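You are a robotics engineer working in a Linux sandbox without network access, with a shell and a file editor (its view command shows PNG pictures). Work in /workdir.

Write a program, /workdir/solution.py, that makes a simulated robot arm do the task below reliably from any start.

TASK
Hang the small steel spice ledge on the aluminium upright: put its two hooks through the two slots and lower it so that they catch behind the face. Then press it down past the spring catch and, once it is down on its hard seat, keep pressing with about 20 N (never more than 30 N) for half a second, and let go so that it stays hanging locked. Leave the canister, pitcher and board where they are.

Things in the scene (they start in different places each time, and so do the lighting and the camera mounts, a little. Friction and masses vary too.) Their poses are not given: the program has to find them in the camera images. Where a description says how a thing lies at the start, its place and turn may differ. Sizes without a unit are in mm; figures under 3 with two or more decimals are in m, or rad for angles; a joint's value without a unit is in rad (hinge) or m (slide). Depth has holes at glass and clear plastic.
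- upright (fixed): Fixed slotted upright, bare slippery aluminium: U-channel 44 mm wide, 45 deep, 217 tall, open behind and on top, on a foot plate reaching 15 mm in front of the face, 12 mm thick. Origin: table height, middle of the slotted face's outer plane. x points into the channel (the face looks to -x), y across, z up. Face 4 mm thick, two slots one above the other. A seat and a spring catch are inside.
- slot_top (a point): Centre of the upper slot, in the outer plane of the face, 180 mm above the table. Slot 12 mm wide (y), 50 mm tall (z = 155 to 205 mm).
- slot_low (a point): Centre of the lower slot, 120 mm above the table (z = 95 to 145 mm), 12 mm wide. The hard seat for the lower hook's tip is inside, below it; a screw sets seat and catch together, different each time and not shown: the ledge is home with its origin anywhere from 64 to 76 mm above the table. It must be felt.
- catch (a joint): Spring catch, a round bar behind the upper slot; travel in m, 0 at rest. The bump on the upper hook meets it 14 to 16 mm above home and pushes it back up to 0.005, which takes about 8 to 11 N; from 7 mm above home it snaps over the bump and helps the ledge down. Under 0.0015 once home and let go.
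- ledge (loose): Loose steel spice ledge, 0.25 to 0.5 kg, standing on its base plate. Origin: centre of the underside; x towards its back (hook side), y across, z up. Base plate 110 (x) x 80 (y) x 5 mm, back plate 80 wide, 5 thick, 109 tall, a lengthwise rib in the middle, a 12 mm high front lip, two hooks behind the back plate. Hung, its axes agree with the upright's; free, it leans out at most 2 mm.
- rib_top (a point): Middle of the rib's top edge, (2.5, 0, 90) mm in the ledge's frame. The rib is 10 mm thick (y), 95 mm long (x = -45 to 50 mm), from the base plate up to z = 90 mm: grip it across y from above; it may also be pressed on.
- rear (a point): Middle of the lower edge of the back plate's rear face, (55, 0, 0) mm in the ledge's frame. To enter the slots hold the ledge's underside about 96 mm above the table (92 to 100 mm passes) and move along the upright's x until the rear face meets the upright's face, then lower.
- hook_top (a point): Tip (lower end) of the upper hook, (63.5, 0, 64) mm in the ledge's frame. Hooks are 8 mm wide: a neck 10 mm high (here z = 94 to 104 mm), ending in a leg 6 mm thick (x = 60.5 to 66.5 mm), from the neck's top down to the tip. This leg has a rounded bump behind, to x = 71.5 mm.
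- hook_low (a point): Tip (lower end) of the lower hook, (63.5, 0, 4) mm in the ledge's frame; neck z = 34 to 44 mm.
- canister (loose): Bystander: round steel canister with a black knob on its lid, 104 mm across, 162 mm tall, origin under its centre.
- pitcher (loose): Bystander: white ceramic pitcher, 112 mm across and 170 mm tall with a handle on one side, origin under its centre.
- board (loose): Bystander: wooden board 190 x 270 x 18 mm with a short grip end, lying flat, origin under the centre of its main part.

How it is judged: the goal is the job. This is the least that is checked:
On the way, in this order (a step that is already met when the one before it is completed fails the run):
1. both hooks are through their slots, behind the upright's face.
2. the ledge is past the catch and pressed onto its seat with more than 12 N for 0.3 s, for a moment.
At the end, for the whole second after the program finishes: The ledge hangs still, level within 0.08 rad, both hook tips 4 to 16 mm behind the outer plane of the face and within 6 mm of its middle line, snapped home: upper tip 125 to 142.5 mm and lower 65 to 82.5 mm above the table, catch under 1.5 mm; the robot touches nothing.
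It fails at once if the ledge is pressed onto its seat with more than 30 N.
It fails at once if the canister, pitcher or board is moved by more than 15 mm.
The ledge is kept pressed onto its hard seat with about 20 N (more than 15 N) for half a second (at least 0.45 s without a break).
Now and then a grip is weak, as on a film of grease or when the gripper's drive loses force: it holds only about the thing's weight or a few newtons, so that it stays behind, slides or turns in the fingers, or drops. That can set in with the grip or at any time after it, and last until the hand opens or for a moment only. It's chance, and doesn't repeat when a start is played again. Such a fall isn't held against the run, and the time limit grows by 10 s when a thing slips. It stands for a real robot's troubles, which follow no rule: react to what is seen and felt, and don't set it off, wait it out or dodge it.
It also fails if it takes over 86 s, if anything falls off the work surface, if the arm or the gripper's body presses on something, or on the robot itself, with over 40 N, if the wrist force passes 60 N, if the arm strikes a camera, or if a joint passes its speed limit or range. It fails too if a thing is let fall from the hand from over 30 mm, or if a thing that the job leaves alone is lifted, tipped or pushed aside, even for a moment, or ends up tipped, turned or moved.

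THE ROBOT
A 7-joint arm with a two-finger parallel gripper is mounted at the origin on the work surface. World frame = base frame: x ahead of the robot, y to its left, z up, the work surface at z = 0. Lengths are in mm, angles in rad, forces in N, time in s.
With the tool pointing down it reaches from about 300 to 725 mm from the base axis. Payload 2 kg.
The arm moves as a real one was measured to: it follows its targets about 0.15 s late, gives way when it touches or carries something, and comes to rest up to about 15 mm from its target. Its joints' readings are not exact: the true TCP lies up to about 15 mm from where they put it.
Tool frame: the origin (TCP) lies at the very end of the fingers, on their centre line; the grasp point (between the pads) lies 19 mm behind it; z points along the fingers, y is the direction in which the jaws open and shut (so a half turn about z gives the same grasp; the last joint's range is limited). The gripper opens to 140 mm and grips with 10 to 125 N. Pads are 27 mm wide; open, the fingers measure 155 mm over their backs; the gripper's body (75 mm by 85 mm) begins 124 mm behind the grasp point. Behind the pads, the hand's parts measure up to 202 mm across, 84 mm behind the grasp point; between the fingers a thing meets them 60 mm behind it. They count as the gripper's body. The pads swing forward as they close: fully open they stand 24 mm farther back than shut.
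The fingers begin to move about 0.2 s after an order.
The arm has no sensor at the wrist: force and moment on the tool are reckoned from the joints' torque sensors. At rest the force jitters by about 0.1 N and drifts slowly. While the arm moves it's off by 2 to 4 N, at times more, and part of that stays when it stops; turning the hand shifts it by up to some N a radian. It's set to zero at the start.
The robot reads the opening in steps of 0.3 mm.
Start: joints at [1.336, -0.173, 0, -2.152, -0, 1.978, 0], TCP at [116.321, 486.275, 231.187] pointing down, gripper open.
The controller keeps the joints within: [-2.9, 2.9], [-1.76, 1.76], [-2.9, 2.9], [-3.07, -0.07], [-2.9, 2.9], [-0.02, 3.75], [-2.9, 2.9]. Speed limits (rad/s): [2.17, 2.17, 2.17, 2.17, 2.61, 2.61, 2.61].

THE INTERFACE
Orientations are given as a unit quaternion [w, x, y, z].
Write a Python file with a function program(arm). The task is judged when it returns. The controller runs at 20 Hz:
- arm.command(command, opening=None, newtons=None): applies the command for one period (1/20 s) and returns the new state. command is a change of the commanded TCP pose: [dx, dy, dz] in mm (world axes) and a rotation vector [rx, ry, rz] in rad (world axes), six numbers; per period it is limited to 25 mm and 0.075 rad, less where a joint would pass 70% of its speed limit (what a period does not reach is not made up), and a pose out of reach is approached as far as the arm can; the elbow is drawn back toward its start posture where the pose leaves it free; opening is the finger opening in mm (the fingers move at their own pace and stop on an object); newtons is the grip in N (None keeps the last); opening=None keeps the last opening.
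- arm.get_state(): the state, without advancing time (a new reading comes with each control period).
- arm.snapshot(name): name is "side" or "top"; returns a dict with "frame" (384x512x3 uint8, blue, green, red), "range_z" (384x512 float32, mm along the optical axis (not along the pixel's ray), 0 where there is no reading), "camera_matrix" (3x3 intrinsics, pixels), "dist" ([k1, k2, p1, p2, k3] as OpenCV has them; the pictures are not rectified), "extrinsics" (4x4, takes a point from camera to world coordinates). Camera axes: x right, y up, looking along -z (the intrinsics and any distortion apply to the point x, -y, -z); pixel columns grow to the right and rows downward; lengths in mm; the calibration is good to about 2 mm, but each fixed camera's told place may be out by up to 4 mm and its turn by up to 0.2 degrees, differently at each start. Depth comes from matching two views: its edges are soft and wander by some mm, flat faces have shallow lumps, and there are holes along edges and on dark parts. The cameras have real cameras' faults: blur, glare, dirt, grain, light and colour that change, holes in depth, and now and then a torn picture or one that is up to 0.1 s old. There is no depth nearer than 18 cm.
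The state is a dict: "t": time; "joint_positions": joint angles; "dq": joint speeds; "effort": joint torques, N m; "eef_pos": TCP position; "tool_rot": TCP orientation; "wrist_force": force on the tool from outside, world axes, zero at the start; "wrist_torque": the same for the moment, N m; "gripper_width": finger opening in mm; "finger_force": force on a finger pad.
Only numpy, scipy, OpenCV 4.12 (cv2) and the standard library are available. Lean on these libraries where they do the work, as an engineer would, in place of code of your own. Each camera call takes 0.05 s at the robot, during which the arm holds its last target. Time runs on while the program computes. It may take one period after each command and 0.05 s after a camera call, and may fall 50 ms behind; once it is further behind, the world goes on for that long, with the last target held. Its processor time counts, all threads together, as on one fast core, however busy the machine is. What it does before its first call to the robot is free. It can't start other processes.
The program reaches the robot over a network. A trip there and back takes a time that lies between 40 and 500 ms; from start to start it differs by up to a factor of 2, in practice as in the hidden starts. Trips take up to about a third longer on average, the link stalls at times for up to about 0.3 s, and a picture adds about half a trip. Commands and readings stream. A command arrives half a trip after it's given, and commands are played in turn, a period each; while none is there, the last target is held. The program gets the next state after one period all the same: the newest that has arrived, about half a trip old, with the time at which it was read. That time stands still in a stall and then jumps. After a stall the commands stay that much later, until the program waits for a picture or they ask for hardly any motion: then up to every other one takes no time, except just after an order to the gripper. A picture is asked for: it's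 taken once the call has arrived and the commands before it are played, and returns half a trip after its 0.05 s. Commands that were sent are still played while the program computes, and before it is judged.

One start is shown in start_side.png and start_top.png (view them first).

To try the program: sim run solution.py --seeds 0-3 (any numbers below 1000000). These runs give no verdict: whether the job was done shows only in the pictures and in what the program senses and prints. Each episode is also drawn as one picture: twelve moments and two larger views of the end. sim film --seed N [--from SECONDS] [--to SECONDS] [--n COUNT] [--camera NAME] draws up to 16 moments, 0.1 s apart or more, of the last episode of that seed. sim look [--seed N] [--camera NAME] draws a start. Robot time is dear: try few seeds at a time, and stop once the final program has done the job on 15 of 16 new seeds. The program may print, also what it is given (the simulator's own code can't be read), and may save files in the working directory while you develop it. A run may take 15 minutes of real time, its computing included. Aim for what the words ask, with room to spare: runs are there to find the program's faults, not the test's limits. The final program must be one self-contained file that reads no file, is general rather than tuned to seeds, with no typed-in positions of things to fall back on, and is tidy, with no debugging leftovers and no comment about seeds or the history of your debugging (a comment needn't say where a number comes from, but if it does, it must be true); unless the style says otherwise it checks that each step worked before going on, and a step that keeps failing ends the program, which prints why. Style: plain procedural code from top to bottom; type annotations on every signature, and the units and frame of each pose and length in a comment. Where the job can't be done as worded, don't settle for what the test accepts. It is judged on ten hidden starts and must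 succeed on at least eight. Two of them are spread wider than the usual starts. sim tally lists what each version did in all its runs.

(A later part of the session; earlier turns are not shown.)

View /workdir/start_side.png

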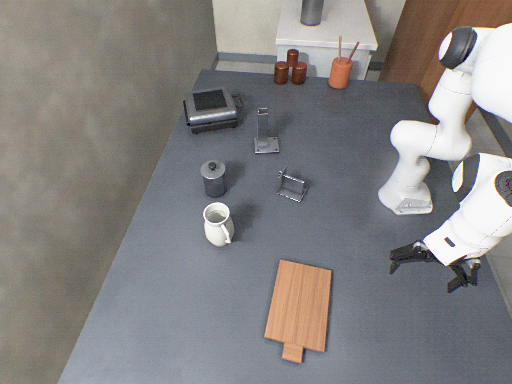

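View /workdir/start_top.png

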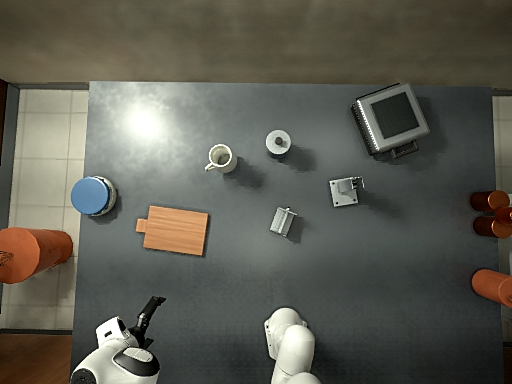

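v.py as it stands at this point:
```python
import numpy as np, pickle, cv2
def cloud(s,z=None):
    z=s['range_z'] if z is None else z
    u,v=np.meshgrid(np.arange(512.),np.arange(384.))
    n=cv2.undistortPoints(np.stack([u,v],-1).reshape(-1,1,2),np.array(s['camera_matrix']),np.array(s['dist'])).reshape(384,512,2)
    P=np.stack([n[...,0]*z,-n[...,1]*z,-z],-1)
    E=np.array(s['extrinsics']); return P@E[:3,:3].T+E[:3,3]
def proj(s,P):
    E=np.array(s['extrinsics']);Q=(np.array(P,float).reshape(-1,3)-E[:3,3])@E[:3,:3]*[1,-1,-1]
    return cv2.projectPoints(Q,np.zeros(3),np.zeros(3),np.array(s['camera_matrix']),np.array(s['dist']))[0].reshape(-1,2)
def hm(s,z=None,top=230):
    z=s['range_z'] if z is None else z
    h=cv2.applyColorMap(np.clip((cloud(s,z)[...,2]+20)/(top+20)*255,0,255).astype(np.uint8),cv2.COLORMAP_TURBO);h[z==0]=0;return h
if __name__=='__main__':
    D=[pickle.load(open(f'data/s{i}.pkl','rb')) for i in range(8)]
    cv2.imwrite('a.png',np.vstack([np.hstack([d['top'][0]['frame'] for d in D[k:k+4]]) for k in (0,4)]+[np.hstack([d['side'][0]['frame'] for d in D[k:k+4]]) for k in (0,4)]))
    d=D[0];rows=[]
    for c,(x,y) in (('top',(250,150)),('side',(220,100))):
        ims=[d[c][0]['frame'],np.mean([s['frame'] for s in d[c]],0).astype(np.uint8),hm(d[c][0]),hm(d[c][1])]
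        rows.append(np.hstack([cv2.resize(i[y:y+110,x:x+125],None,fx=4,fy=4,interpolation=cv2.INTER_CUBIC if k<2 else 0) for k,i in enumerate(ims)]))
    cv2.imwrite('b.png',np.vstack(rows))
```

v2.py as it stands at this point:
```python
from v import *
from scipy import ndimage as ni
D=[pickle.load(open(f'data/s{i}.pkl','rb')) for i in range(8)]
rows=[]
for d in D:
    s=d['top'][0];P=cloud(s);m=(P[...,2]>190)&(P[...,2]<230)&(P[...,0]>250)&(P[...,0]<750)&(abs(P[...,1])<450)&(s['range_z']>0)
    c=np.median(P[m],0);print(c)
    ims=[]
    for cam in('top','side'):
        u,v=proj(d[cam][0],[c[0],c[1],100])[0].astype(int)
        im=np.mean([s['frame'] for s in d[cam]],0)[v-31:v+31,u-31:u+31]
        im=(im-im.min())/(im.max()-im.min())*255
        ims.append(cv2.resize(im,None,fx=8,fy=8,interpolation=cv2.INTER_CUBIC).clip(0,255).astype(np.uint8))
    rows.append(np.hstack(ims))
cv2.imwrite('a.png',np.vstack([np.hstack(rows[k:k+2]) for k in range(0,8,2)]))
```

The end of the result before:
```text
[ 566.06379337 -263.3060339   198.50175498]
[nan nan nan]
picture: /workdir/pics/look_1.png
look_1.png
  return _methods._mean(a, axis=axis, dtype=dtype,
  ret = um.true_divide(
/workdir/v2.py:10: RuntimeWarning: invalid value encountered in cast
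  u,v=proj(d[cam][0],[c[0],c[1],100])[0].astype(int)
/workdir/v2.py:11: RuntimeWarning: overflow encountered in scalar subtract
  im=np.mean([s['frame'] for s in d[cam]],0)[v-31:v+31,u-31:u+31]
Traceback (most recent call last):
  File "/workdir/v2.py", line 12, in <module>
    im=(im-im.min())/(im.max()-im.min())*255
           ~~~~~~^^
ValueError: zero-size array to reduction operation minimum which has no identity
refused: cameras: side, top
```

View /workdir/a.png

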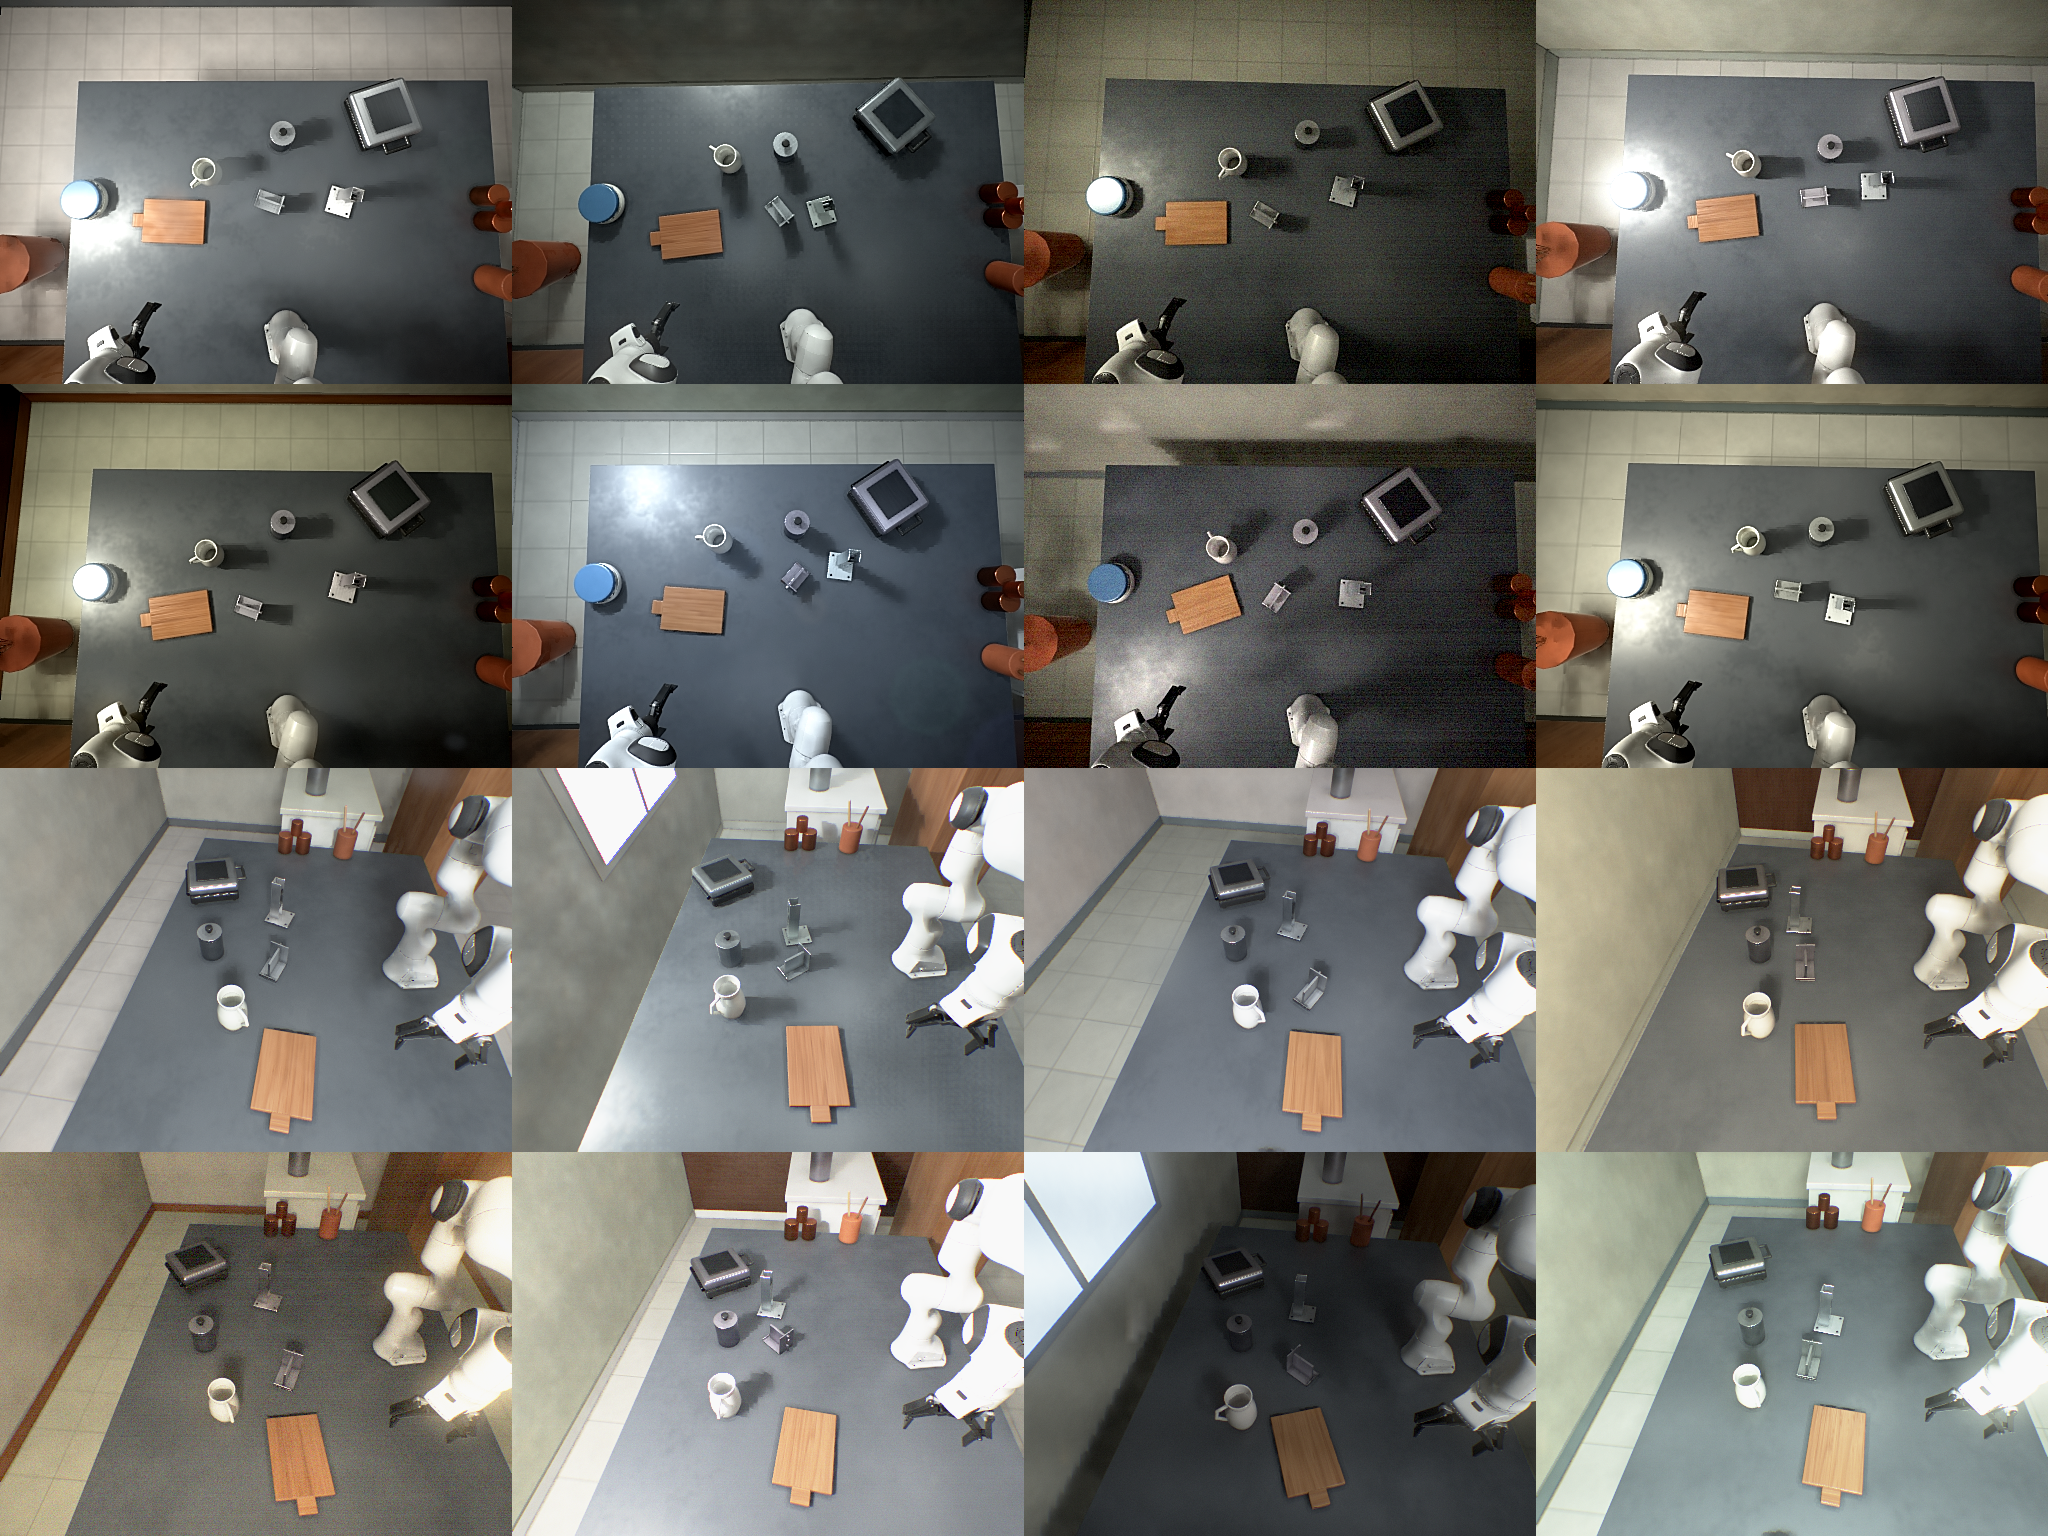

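```bash
cd /workdir; cat > v2.py <<'E'
from v import *
import warnings;warnings.simplefilter('ignore')
D=[pickle.load(open(f'data/s{i}.pkl','rb')) for i in range(8)]
rows=[];r2=[]
for d in D:
    s=d['side'][0];P=cloud(s);m=(P[...,2]>185)&(P[...,2]<230)&(P[...,0]>250)&(P[...,0]<750)&(abs(P[...,1])<400)&(s['range_z']>0)
    c=np.median(P[m],0);print(c)
    ims=[];i2=[]
    for cam in('top','side'):
        u,v=proj(d[cam][0],[c[0],c[1],100])[0].astype(int)
        im=np.mean([s['frame'] for s in d[cam]],0)[v-31:v+31,u-31:u+31]
        im=(im-im.min())/(im.max()-im.min())*255
        ims.append(cv2.resize(im,None,fx=8,fy=8,interpolation=cv2.INTER_CUBIC).clip(0,255).astype(np.uint8))
        Z=np.array([s['range_z'] for s in d[cam]]);Z[Z==0]=np.nan;z=np.nan_to_num(np.nanmedian(Z,0))
        h=hm(d[cam][0],z); h=h[120:245,225:380] if cam=='top' else h[100:250,200:345]
        i2.append(cv2.resize(h,(496,496),interpolation=0))
    rows.append(np.hstack(ims));r2.append(np.hstack(i2))
cv2.imwrite('a.png',np.vstack([np.hstack(rows[k:k+2]) for k in range(0,8,2)]))
cv2.imwrite('b.png',np.vstack([np.hstack(r2[k:k+2]) for k in range(0,8,2)]))
E
python3 v2.py
```

View /workdir/a.png

View /workdir/b.png

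```text
[ 558.97915941 -244.403749    200.18935706]
[518.14158894 -88.68416828 199.25605226]
[ 618.10840189 -158.45841625  199.36415465]
[ 619.5872365  -193.96226083  204.21569726]
[ 574.43037735 -249.05032308  195.81691527]
[ 642.67946479 -187.75127773  198.19571738]
[ 533.17189116 -177.99435669  202.14723645]
[465.32958679 -54.61970256 199.17138393]
```

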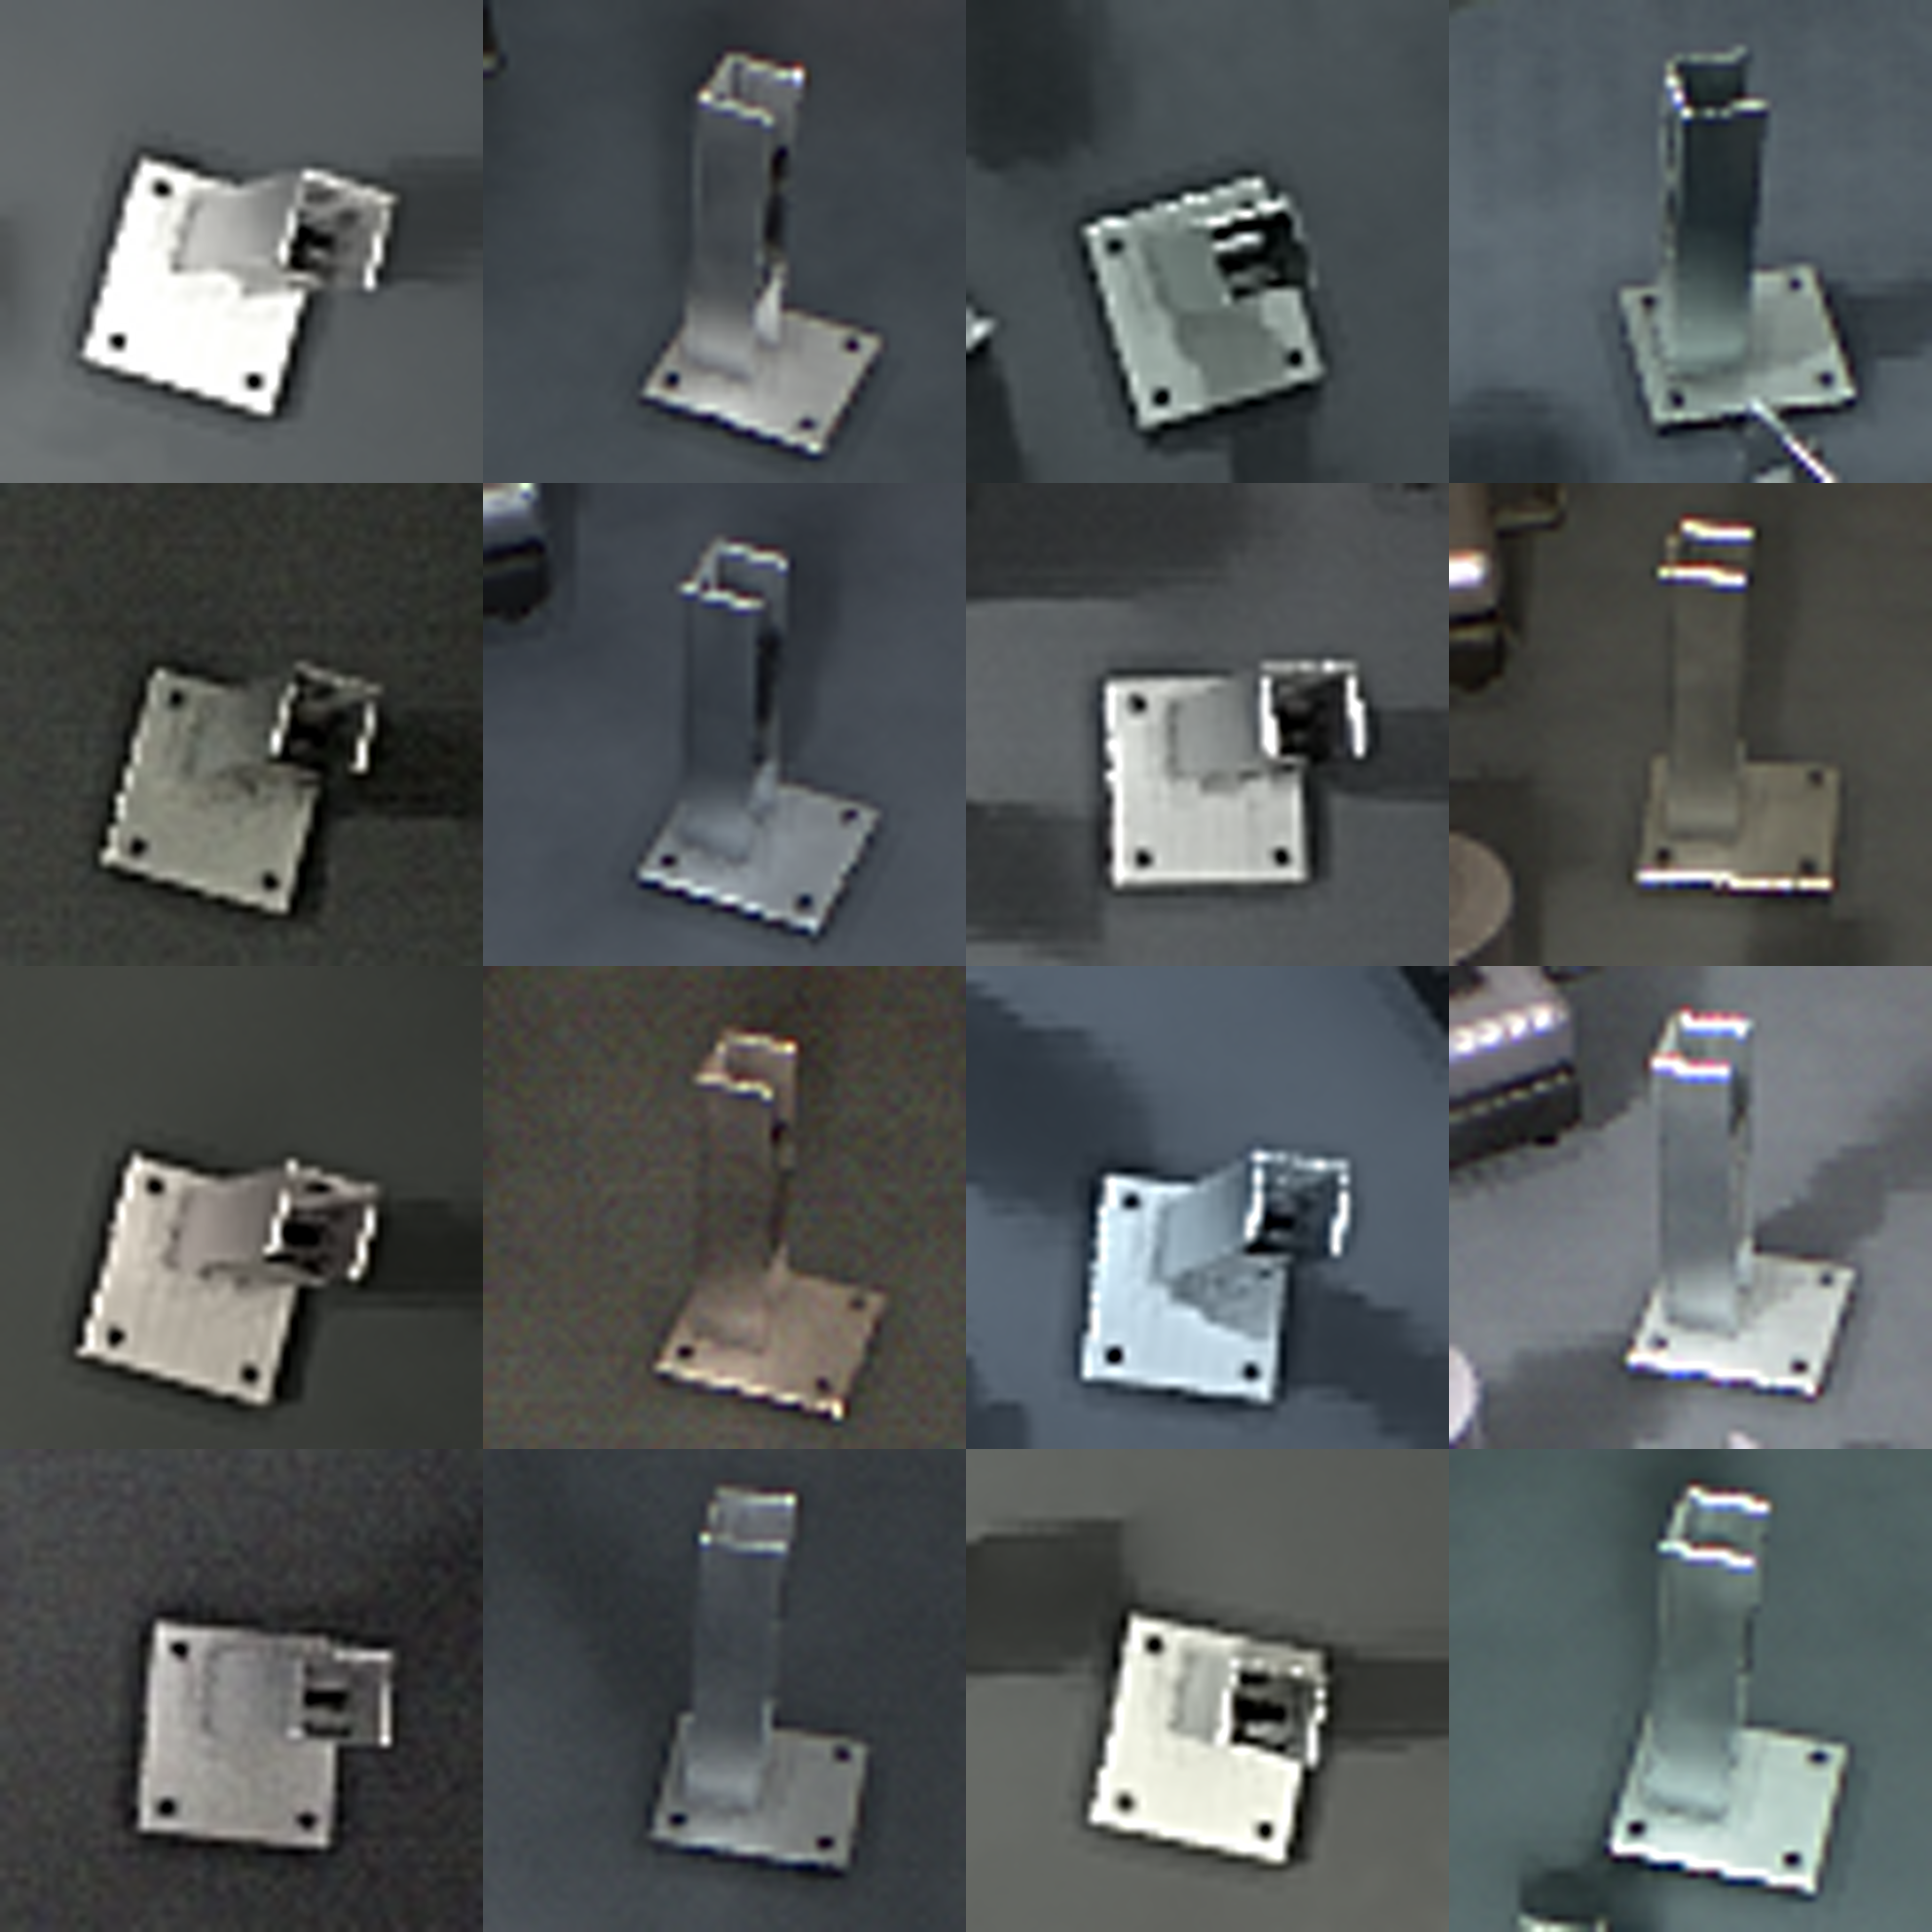

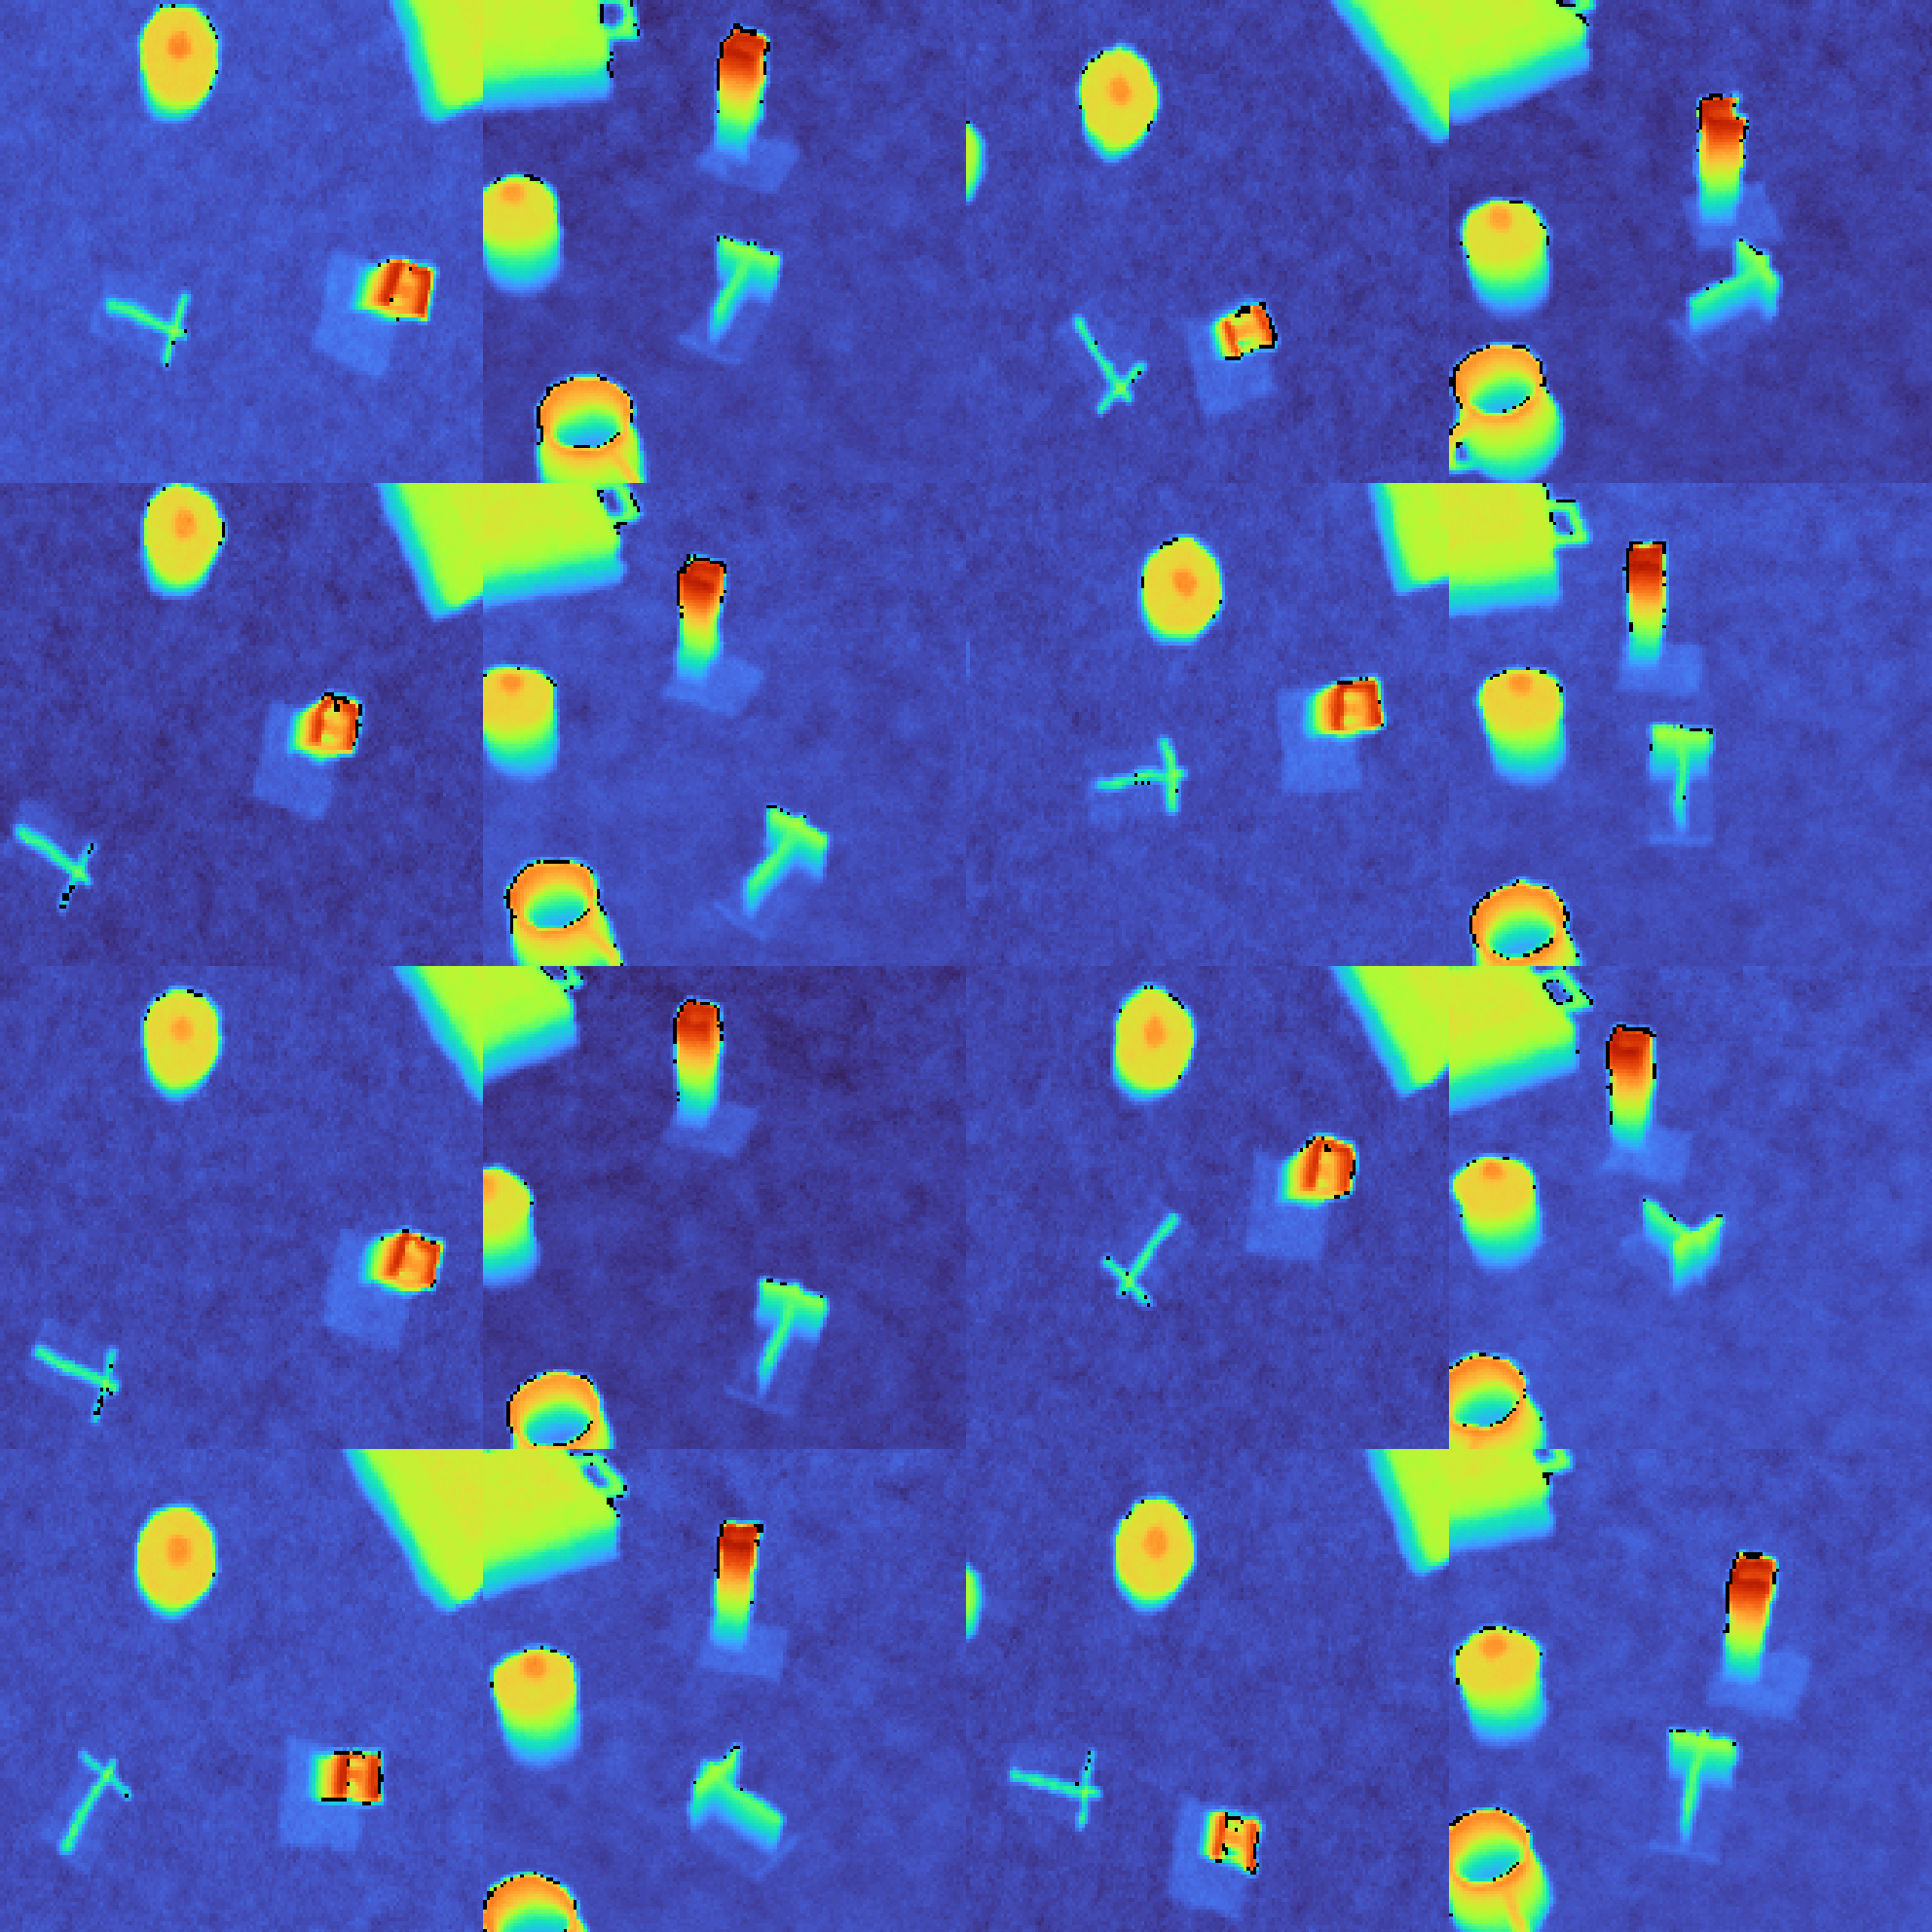

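```bash
cd /workdir; cat > vis.py <<'E'
import cv2, numpy as np
from scipy import ndimage, optimize
from scipy.spatial.transform import Rotation
Array=np.ndarray
LEDGE=np.array([[-55,55,-40,40,0,5],[50,55,-40,40,0,109],[-45,50,-5,5,0,90],[-55,-51,-40,40,0,12],[55,68,-4,4,64,104],[55,66.5,-4,4,4,44]],float)
UPRIGHT=np.array([[-15,95,-50,50,0,12],[0,4,-22,22,0,217],[0,45,-22,-18,0,217],[0,45,18,22,0,217],[4,45,-18,18,0,150]],float)
def pose(p,yaw=0.,pitch=0.,roll=0.):
    T=np.eye(4);T[:3,:3]=Rotation.from_euler('ZYX',[yaw,pitch,roll]).as_matrix();T[:3,3]=p;return T
def make_view(shots):
    s=shots[0];E=np.array(s['extrinsics'],float);K=np.array(s['camera_matrix'],float);dist=np.array(s['dist'],float)
    Z=np.sort([x['range_z'] for x in shots],0);n=(Z>0).sum(0);N=len(shots)
    lo=np.minimum(N-n+(n-1)//2,N-1);hi=np.minimum(N-n+n//2,N-1)
    z=(np.take_along_axis(Z,lo[None],0)[0]+np.take_along_axis(Z,hi[None],0)[0])/2
    h,w=z.shape
    mx,my=cv2.initInverseRectificationMap(K,dist,np.eye(3),np.eye(3),(w,h),cv2.CV_32FC1)
    rays=np.stack([mx,-my,-np.ones_like(mx)],-1)@E[:3,:3].T
    P=E[:3,3]+rays*z[...,None]
    m=(z>0)&(abs(P[...,2])<15)&(np.hypot(P[...,0],P[...,1])<800)&(P[...,0]>250)
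    Q=P[m][::7];A=np.c_[Q[:,:2],np.ones(len(Q))];k=np.ones(len(Q),bool)
    for _ in range(3):
        c=np.linalg.lstsq(A[k],Q[k,2],rcond=None)[0];k=abs(A@c-Q[:,2])<6
    off=c@[550,-100,1]
    grey=np.median([cv2.cvtColor(x['frame'],cv2.COLOR_BGR2GRAY) for x in shots],0).astype(np.float32)
    return dict(K=K,dist=dist,E=E,rays=rays,z=z,P=P,grey=grey,plane=c,off=off,sd=np.std((A@c-Q[:,2])[k]))
def project(v,P):
    Q=(P.reshape(-1,3)-v['E'][:3,3])@v['E'][:3,:3]*[1,-1,-1]
    return cv2.projectPoints(Q,np.zeros(3),np.zeros(3),v['K'],v['dist'])[0].reshape(-1,2)
def cast(eye,rays,boxes,T):
    o=((eye-T[:3,3])@T[:3,:3]).astype(np.float32);d=(1/((rays.reshape(-1,3)@T[:3,:3]).T+1e-9)).astype(np.float32)
    b=boxes.astype(np.float32)
    a=(b[:,::2]-o)[...,None]*d;c=(b[:,1::2]-o)[...,None]*d
    near=np.minimum(a,c).max(1);far=np.maximum(a,c).min(1)
    return np.where(near<far,near,np.inf).min(0).reshape(rays.shape[:-1])
E
cat > v3.py <<'E'
from vis import *
import pickle,time
D=[pickle.load(open(f'data/s{i}.pkl','rb')) for i in range(8)]
C=[(559,-255,-16),(518,-100,17),(618,-168,-15),(620,-204,0),(574,-260,-15),(643,-198,-5),(533,-188,-3),(465,-65,-11)]
out=[]
for d,c in zip(D,C):
    row=[]
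    for cam in('top','side'):
        t=time.time();v=make_view(d[cam]);print(cam,v['plane'].round(4),v['off'].round(1),v['sd'].round(2),round(time.time()-t,3),end=' ')
        g=np.log(v['grey']+10)
        def f(p):
            T=pose([p[0],p[1],12],p[2]/60);L,W=p[3:];s=np.linspace(-.45,.45,25);o=np.ones(25)
            pts=np.vstack([np.c_[s*L,o*W/2],np.c_[s*L,-o*W/2],np.c_[o*L/2,s*W],np.c_[-o*L/2,s*W]]);n=np.repeat([[0,1],[0,-1],[1,0],[-1,0]],25,0)
            def S(q):
                uv=project(v,q@T[:3,:2].T+T[:3,3]);return ndimage.map_coordinates(g,uv.T[::-1],order=1)
            return -np.mean(S(pts-3*n)-S(pts+3*n))
        r=optimize.differential_evolution(f,[(c[0]-35,c[0]),(c[1]-20,c[1]+20),(c[2]-8,c[2]+8),(100,125),(90,115)],seed=0,tol=1e-3);print(r.x.round(1))
        T=pose([r.x[0],r.x[1],12],r.x[2]/60+np.pi);x,y=np.meshgrid(np.arange(-62.5,62.5,.25),np.arange(-62.5,62.5,.25))
        uv=project(v,np.stack([x,y],-1)@T[:3,:2].T+T[:3,3]).reshape(500,500,2).astype(np.float32)
        row.append(cv2.remap(v['grey'],uv,None,cv2.INTER_CUBIC))
    out.append(np.hstack(row))
m=np.mean(out,0);cv2.imwrite('a.png',m)
m=cv2.GaussianBlur(m,(0,0),4);k=(m==ndimage.minimum_filter(m,31))&(m<cv2.blur(m,(41,41))-15)
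print([(x%500/4-62.5,y/4-62.5) for y,x in zip(*np.nonzero(k))])
E
python3 v3.py
```

View /workdir/a.png

```text
top [0.0000e+00 1.3000e-03 3.2637e+00] 3.1 2.25 0.086 [ 540.9 -243.   -18.   119.8  111.1]
side [-0.004   0.0016 -0.3682] -2.7 2.02 0.056 [ 535.6 -239.6  -17.6  118.6  111.1]
top [-1.0000e-03  4.0000e-03 -1.1749e+00] -2.1 2.28 0.055 [491.5 -94.8  15.4 119.8 108.7]
side [-1.9000e-03 -8.0000e-04 -2.9028e+00] -3.9 2.0 0.053 [ 493.2 -100.4   15.3  120.4  109.8]
top [ 3.0000e-03  2.0000e-04 -5.4019e+00] -3.8 2.33 0.058 [ 593.8 -162.7  -15.5  118.7  111.3]
side [ 4.6000e-03  1.3000e-03 -2.0136e+00] 0.4 2.02 0.056 [ 596.7 -155.6  -15.2  118.3  110.8]
top [ 0.0009 -0.0019 -0.5254] 0.1 2.27 0.056 [ 597.2 -202.9    1.8  118.1   97.4]
side [-1.0000e-03 -3.4000e-03  1.3015e+00] 1.1 2.02 0.057 [ 595.7 -200.4    2.5  118.5   94. ]
top [-0.0018 -0.0002 -0.0132] -1.0 2.31 0.051 [ 543.1 -244.3  -15.5  119.3  110.8]
side [-3.0000e-04  2.6000e-03 -4.9434e+00] -5.4 2.04 0.055 [ 547.8 -240.   -15.   118.6  113.9]
top [ 2.0000e-04  7.0000e-04 -2.1585e+00] -2.1 2.22 0.052 [ 615.2 -186.2   -8.3  118.9   93.8]
side [0.0015 0.002  1.3613] 2.0 2.04 0.056 [ 616.5 -193.6   -8.1  119.   112.9]
top [ 7.000e-04 -3.300e-03  1.217e+00] 2.0 2.21 0.054 [ 511.3 -194.    -4.7  119.9  110.6]
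side [ 0.0014 -0.0008 -0.4981] 0.4 2.12 0.053 [ 513.  -180.4   -4.7  120.2   91. ]
top [ 2.000e-03 -7.000e-04 -2.464e+00] -1.3 2.24 0.054 [440.3 -61.9 -11.6 118.9 113.2]
side [6.0000e-04 1.0000e-04 1.0735e+00] 1.4 2.0 0.053 [443.1 -57.2  -9.9 118.6 111.9]
[(np.float64(-31.25), np.float64(-60.25)), (np.float64(-10.25), np.float64(-59.75)), (np.float64(-45.0), np.float64(-59.5)), (np.float64(6.5), np.float64(-59.5)), (np.float64(15.75), np.float64(-59.5)), (np.float64(25.25), np.float64(-59.5)), (np.float64(34.5), np.float64(-59.25)), (np.float64(48.0), np.float64(-59.25)), (np.float64(61.75), np.float64(-48.75)), (np.float64(-62.5), np.float64(-46.5)), (np.float64(62.25), np.float64(-44.25)), (np.float64(62.25), np.float64(-39.25)), (np.float64(-45.5), np.float64(-38.5)), (np.float64(45.0), np.float64(-38.5)), (np.float64(44.25), np.float64(-35.5)), (np.float64(-45.75), np.float64(-35.25)), (np.float64(62.25), np.float64(-30.0)), (np.float64(-62.5), np.float64(-29.0)), (np.float64(61.75), np.float64(-27.5)), (np.float64(62.0), np.float64(-18.75)), (np.float64(62.25), np.float64(-15.75)), (np.float64(-62.5), np.float64(-15.5)), (np.float64(61.75), np.float64(-6.5)), (np.float64(-62.5), np.float64(-0.75)), (np.float64(62.25), np.float64(5.0)), (np.float64(61.75), np.float64(8.5)), (np.float64(-62.5), np.float64(18.75)), (np.float64(-36.0), np.float64(19.5)), (np.float64(62.25), np.float64(28.5)), (np.float64(-62.5), np.float64(30.75)), (np.float64(-35.25), np.float64(31.75)), (np.float64(-22.25), np.float64(37.0)), (np.float64(61.5), np.float64(37.25)), (np.float64(44.5), np.float64(41.5)), (np.float64(44.75), np.float64(43.25)), (np.float64(-28.25), np.float64(52.75)), (np.float64(61.0), np.float64(57.0)), (np.float64(6.25), np.float64(59.0))]
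[ WARN:0@8.775] global loadsave.cpp:1063 imwrite_ Unsupported depth image for selected encoder is fallbacked to CV_8U.
```

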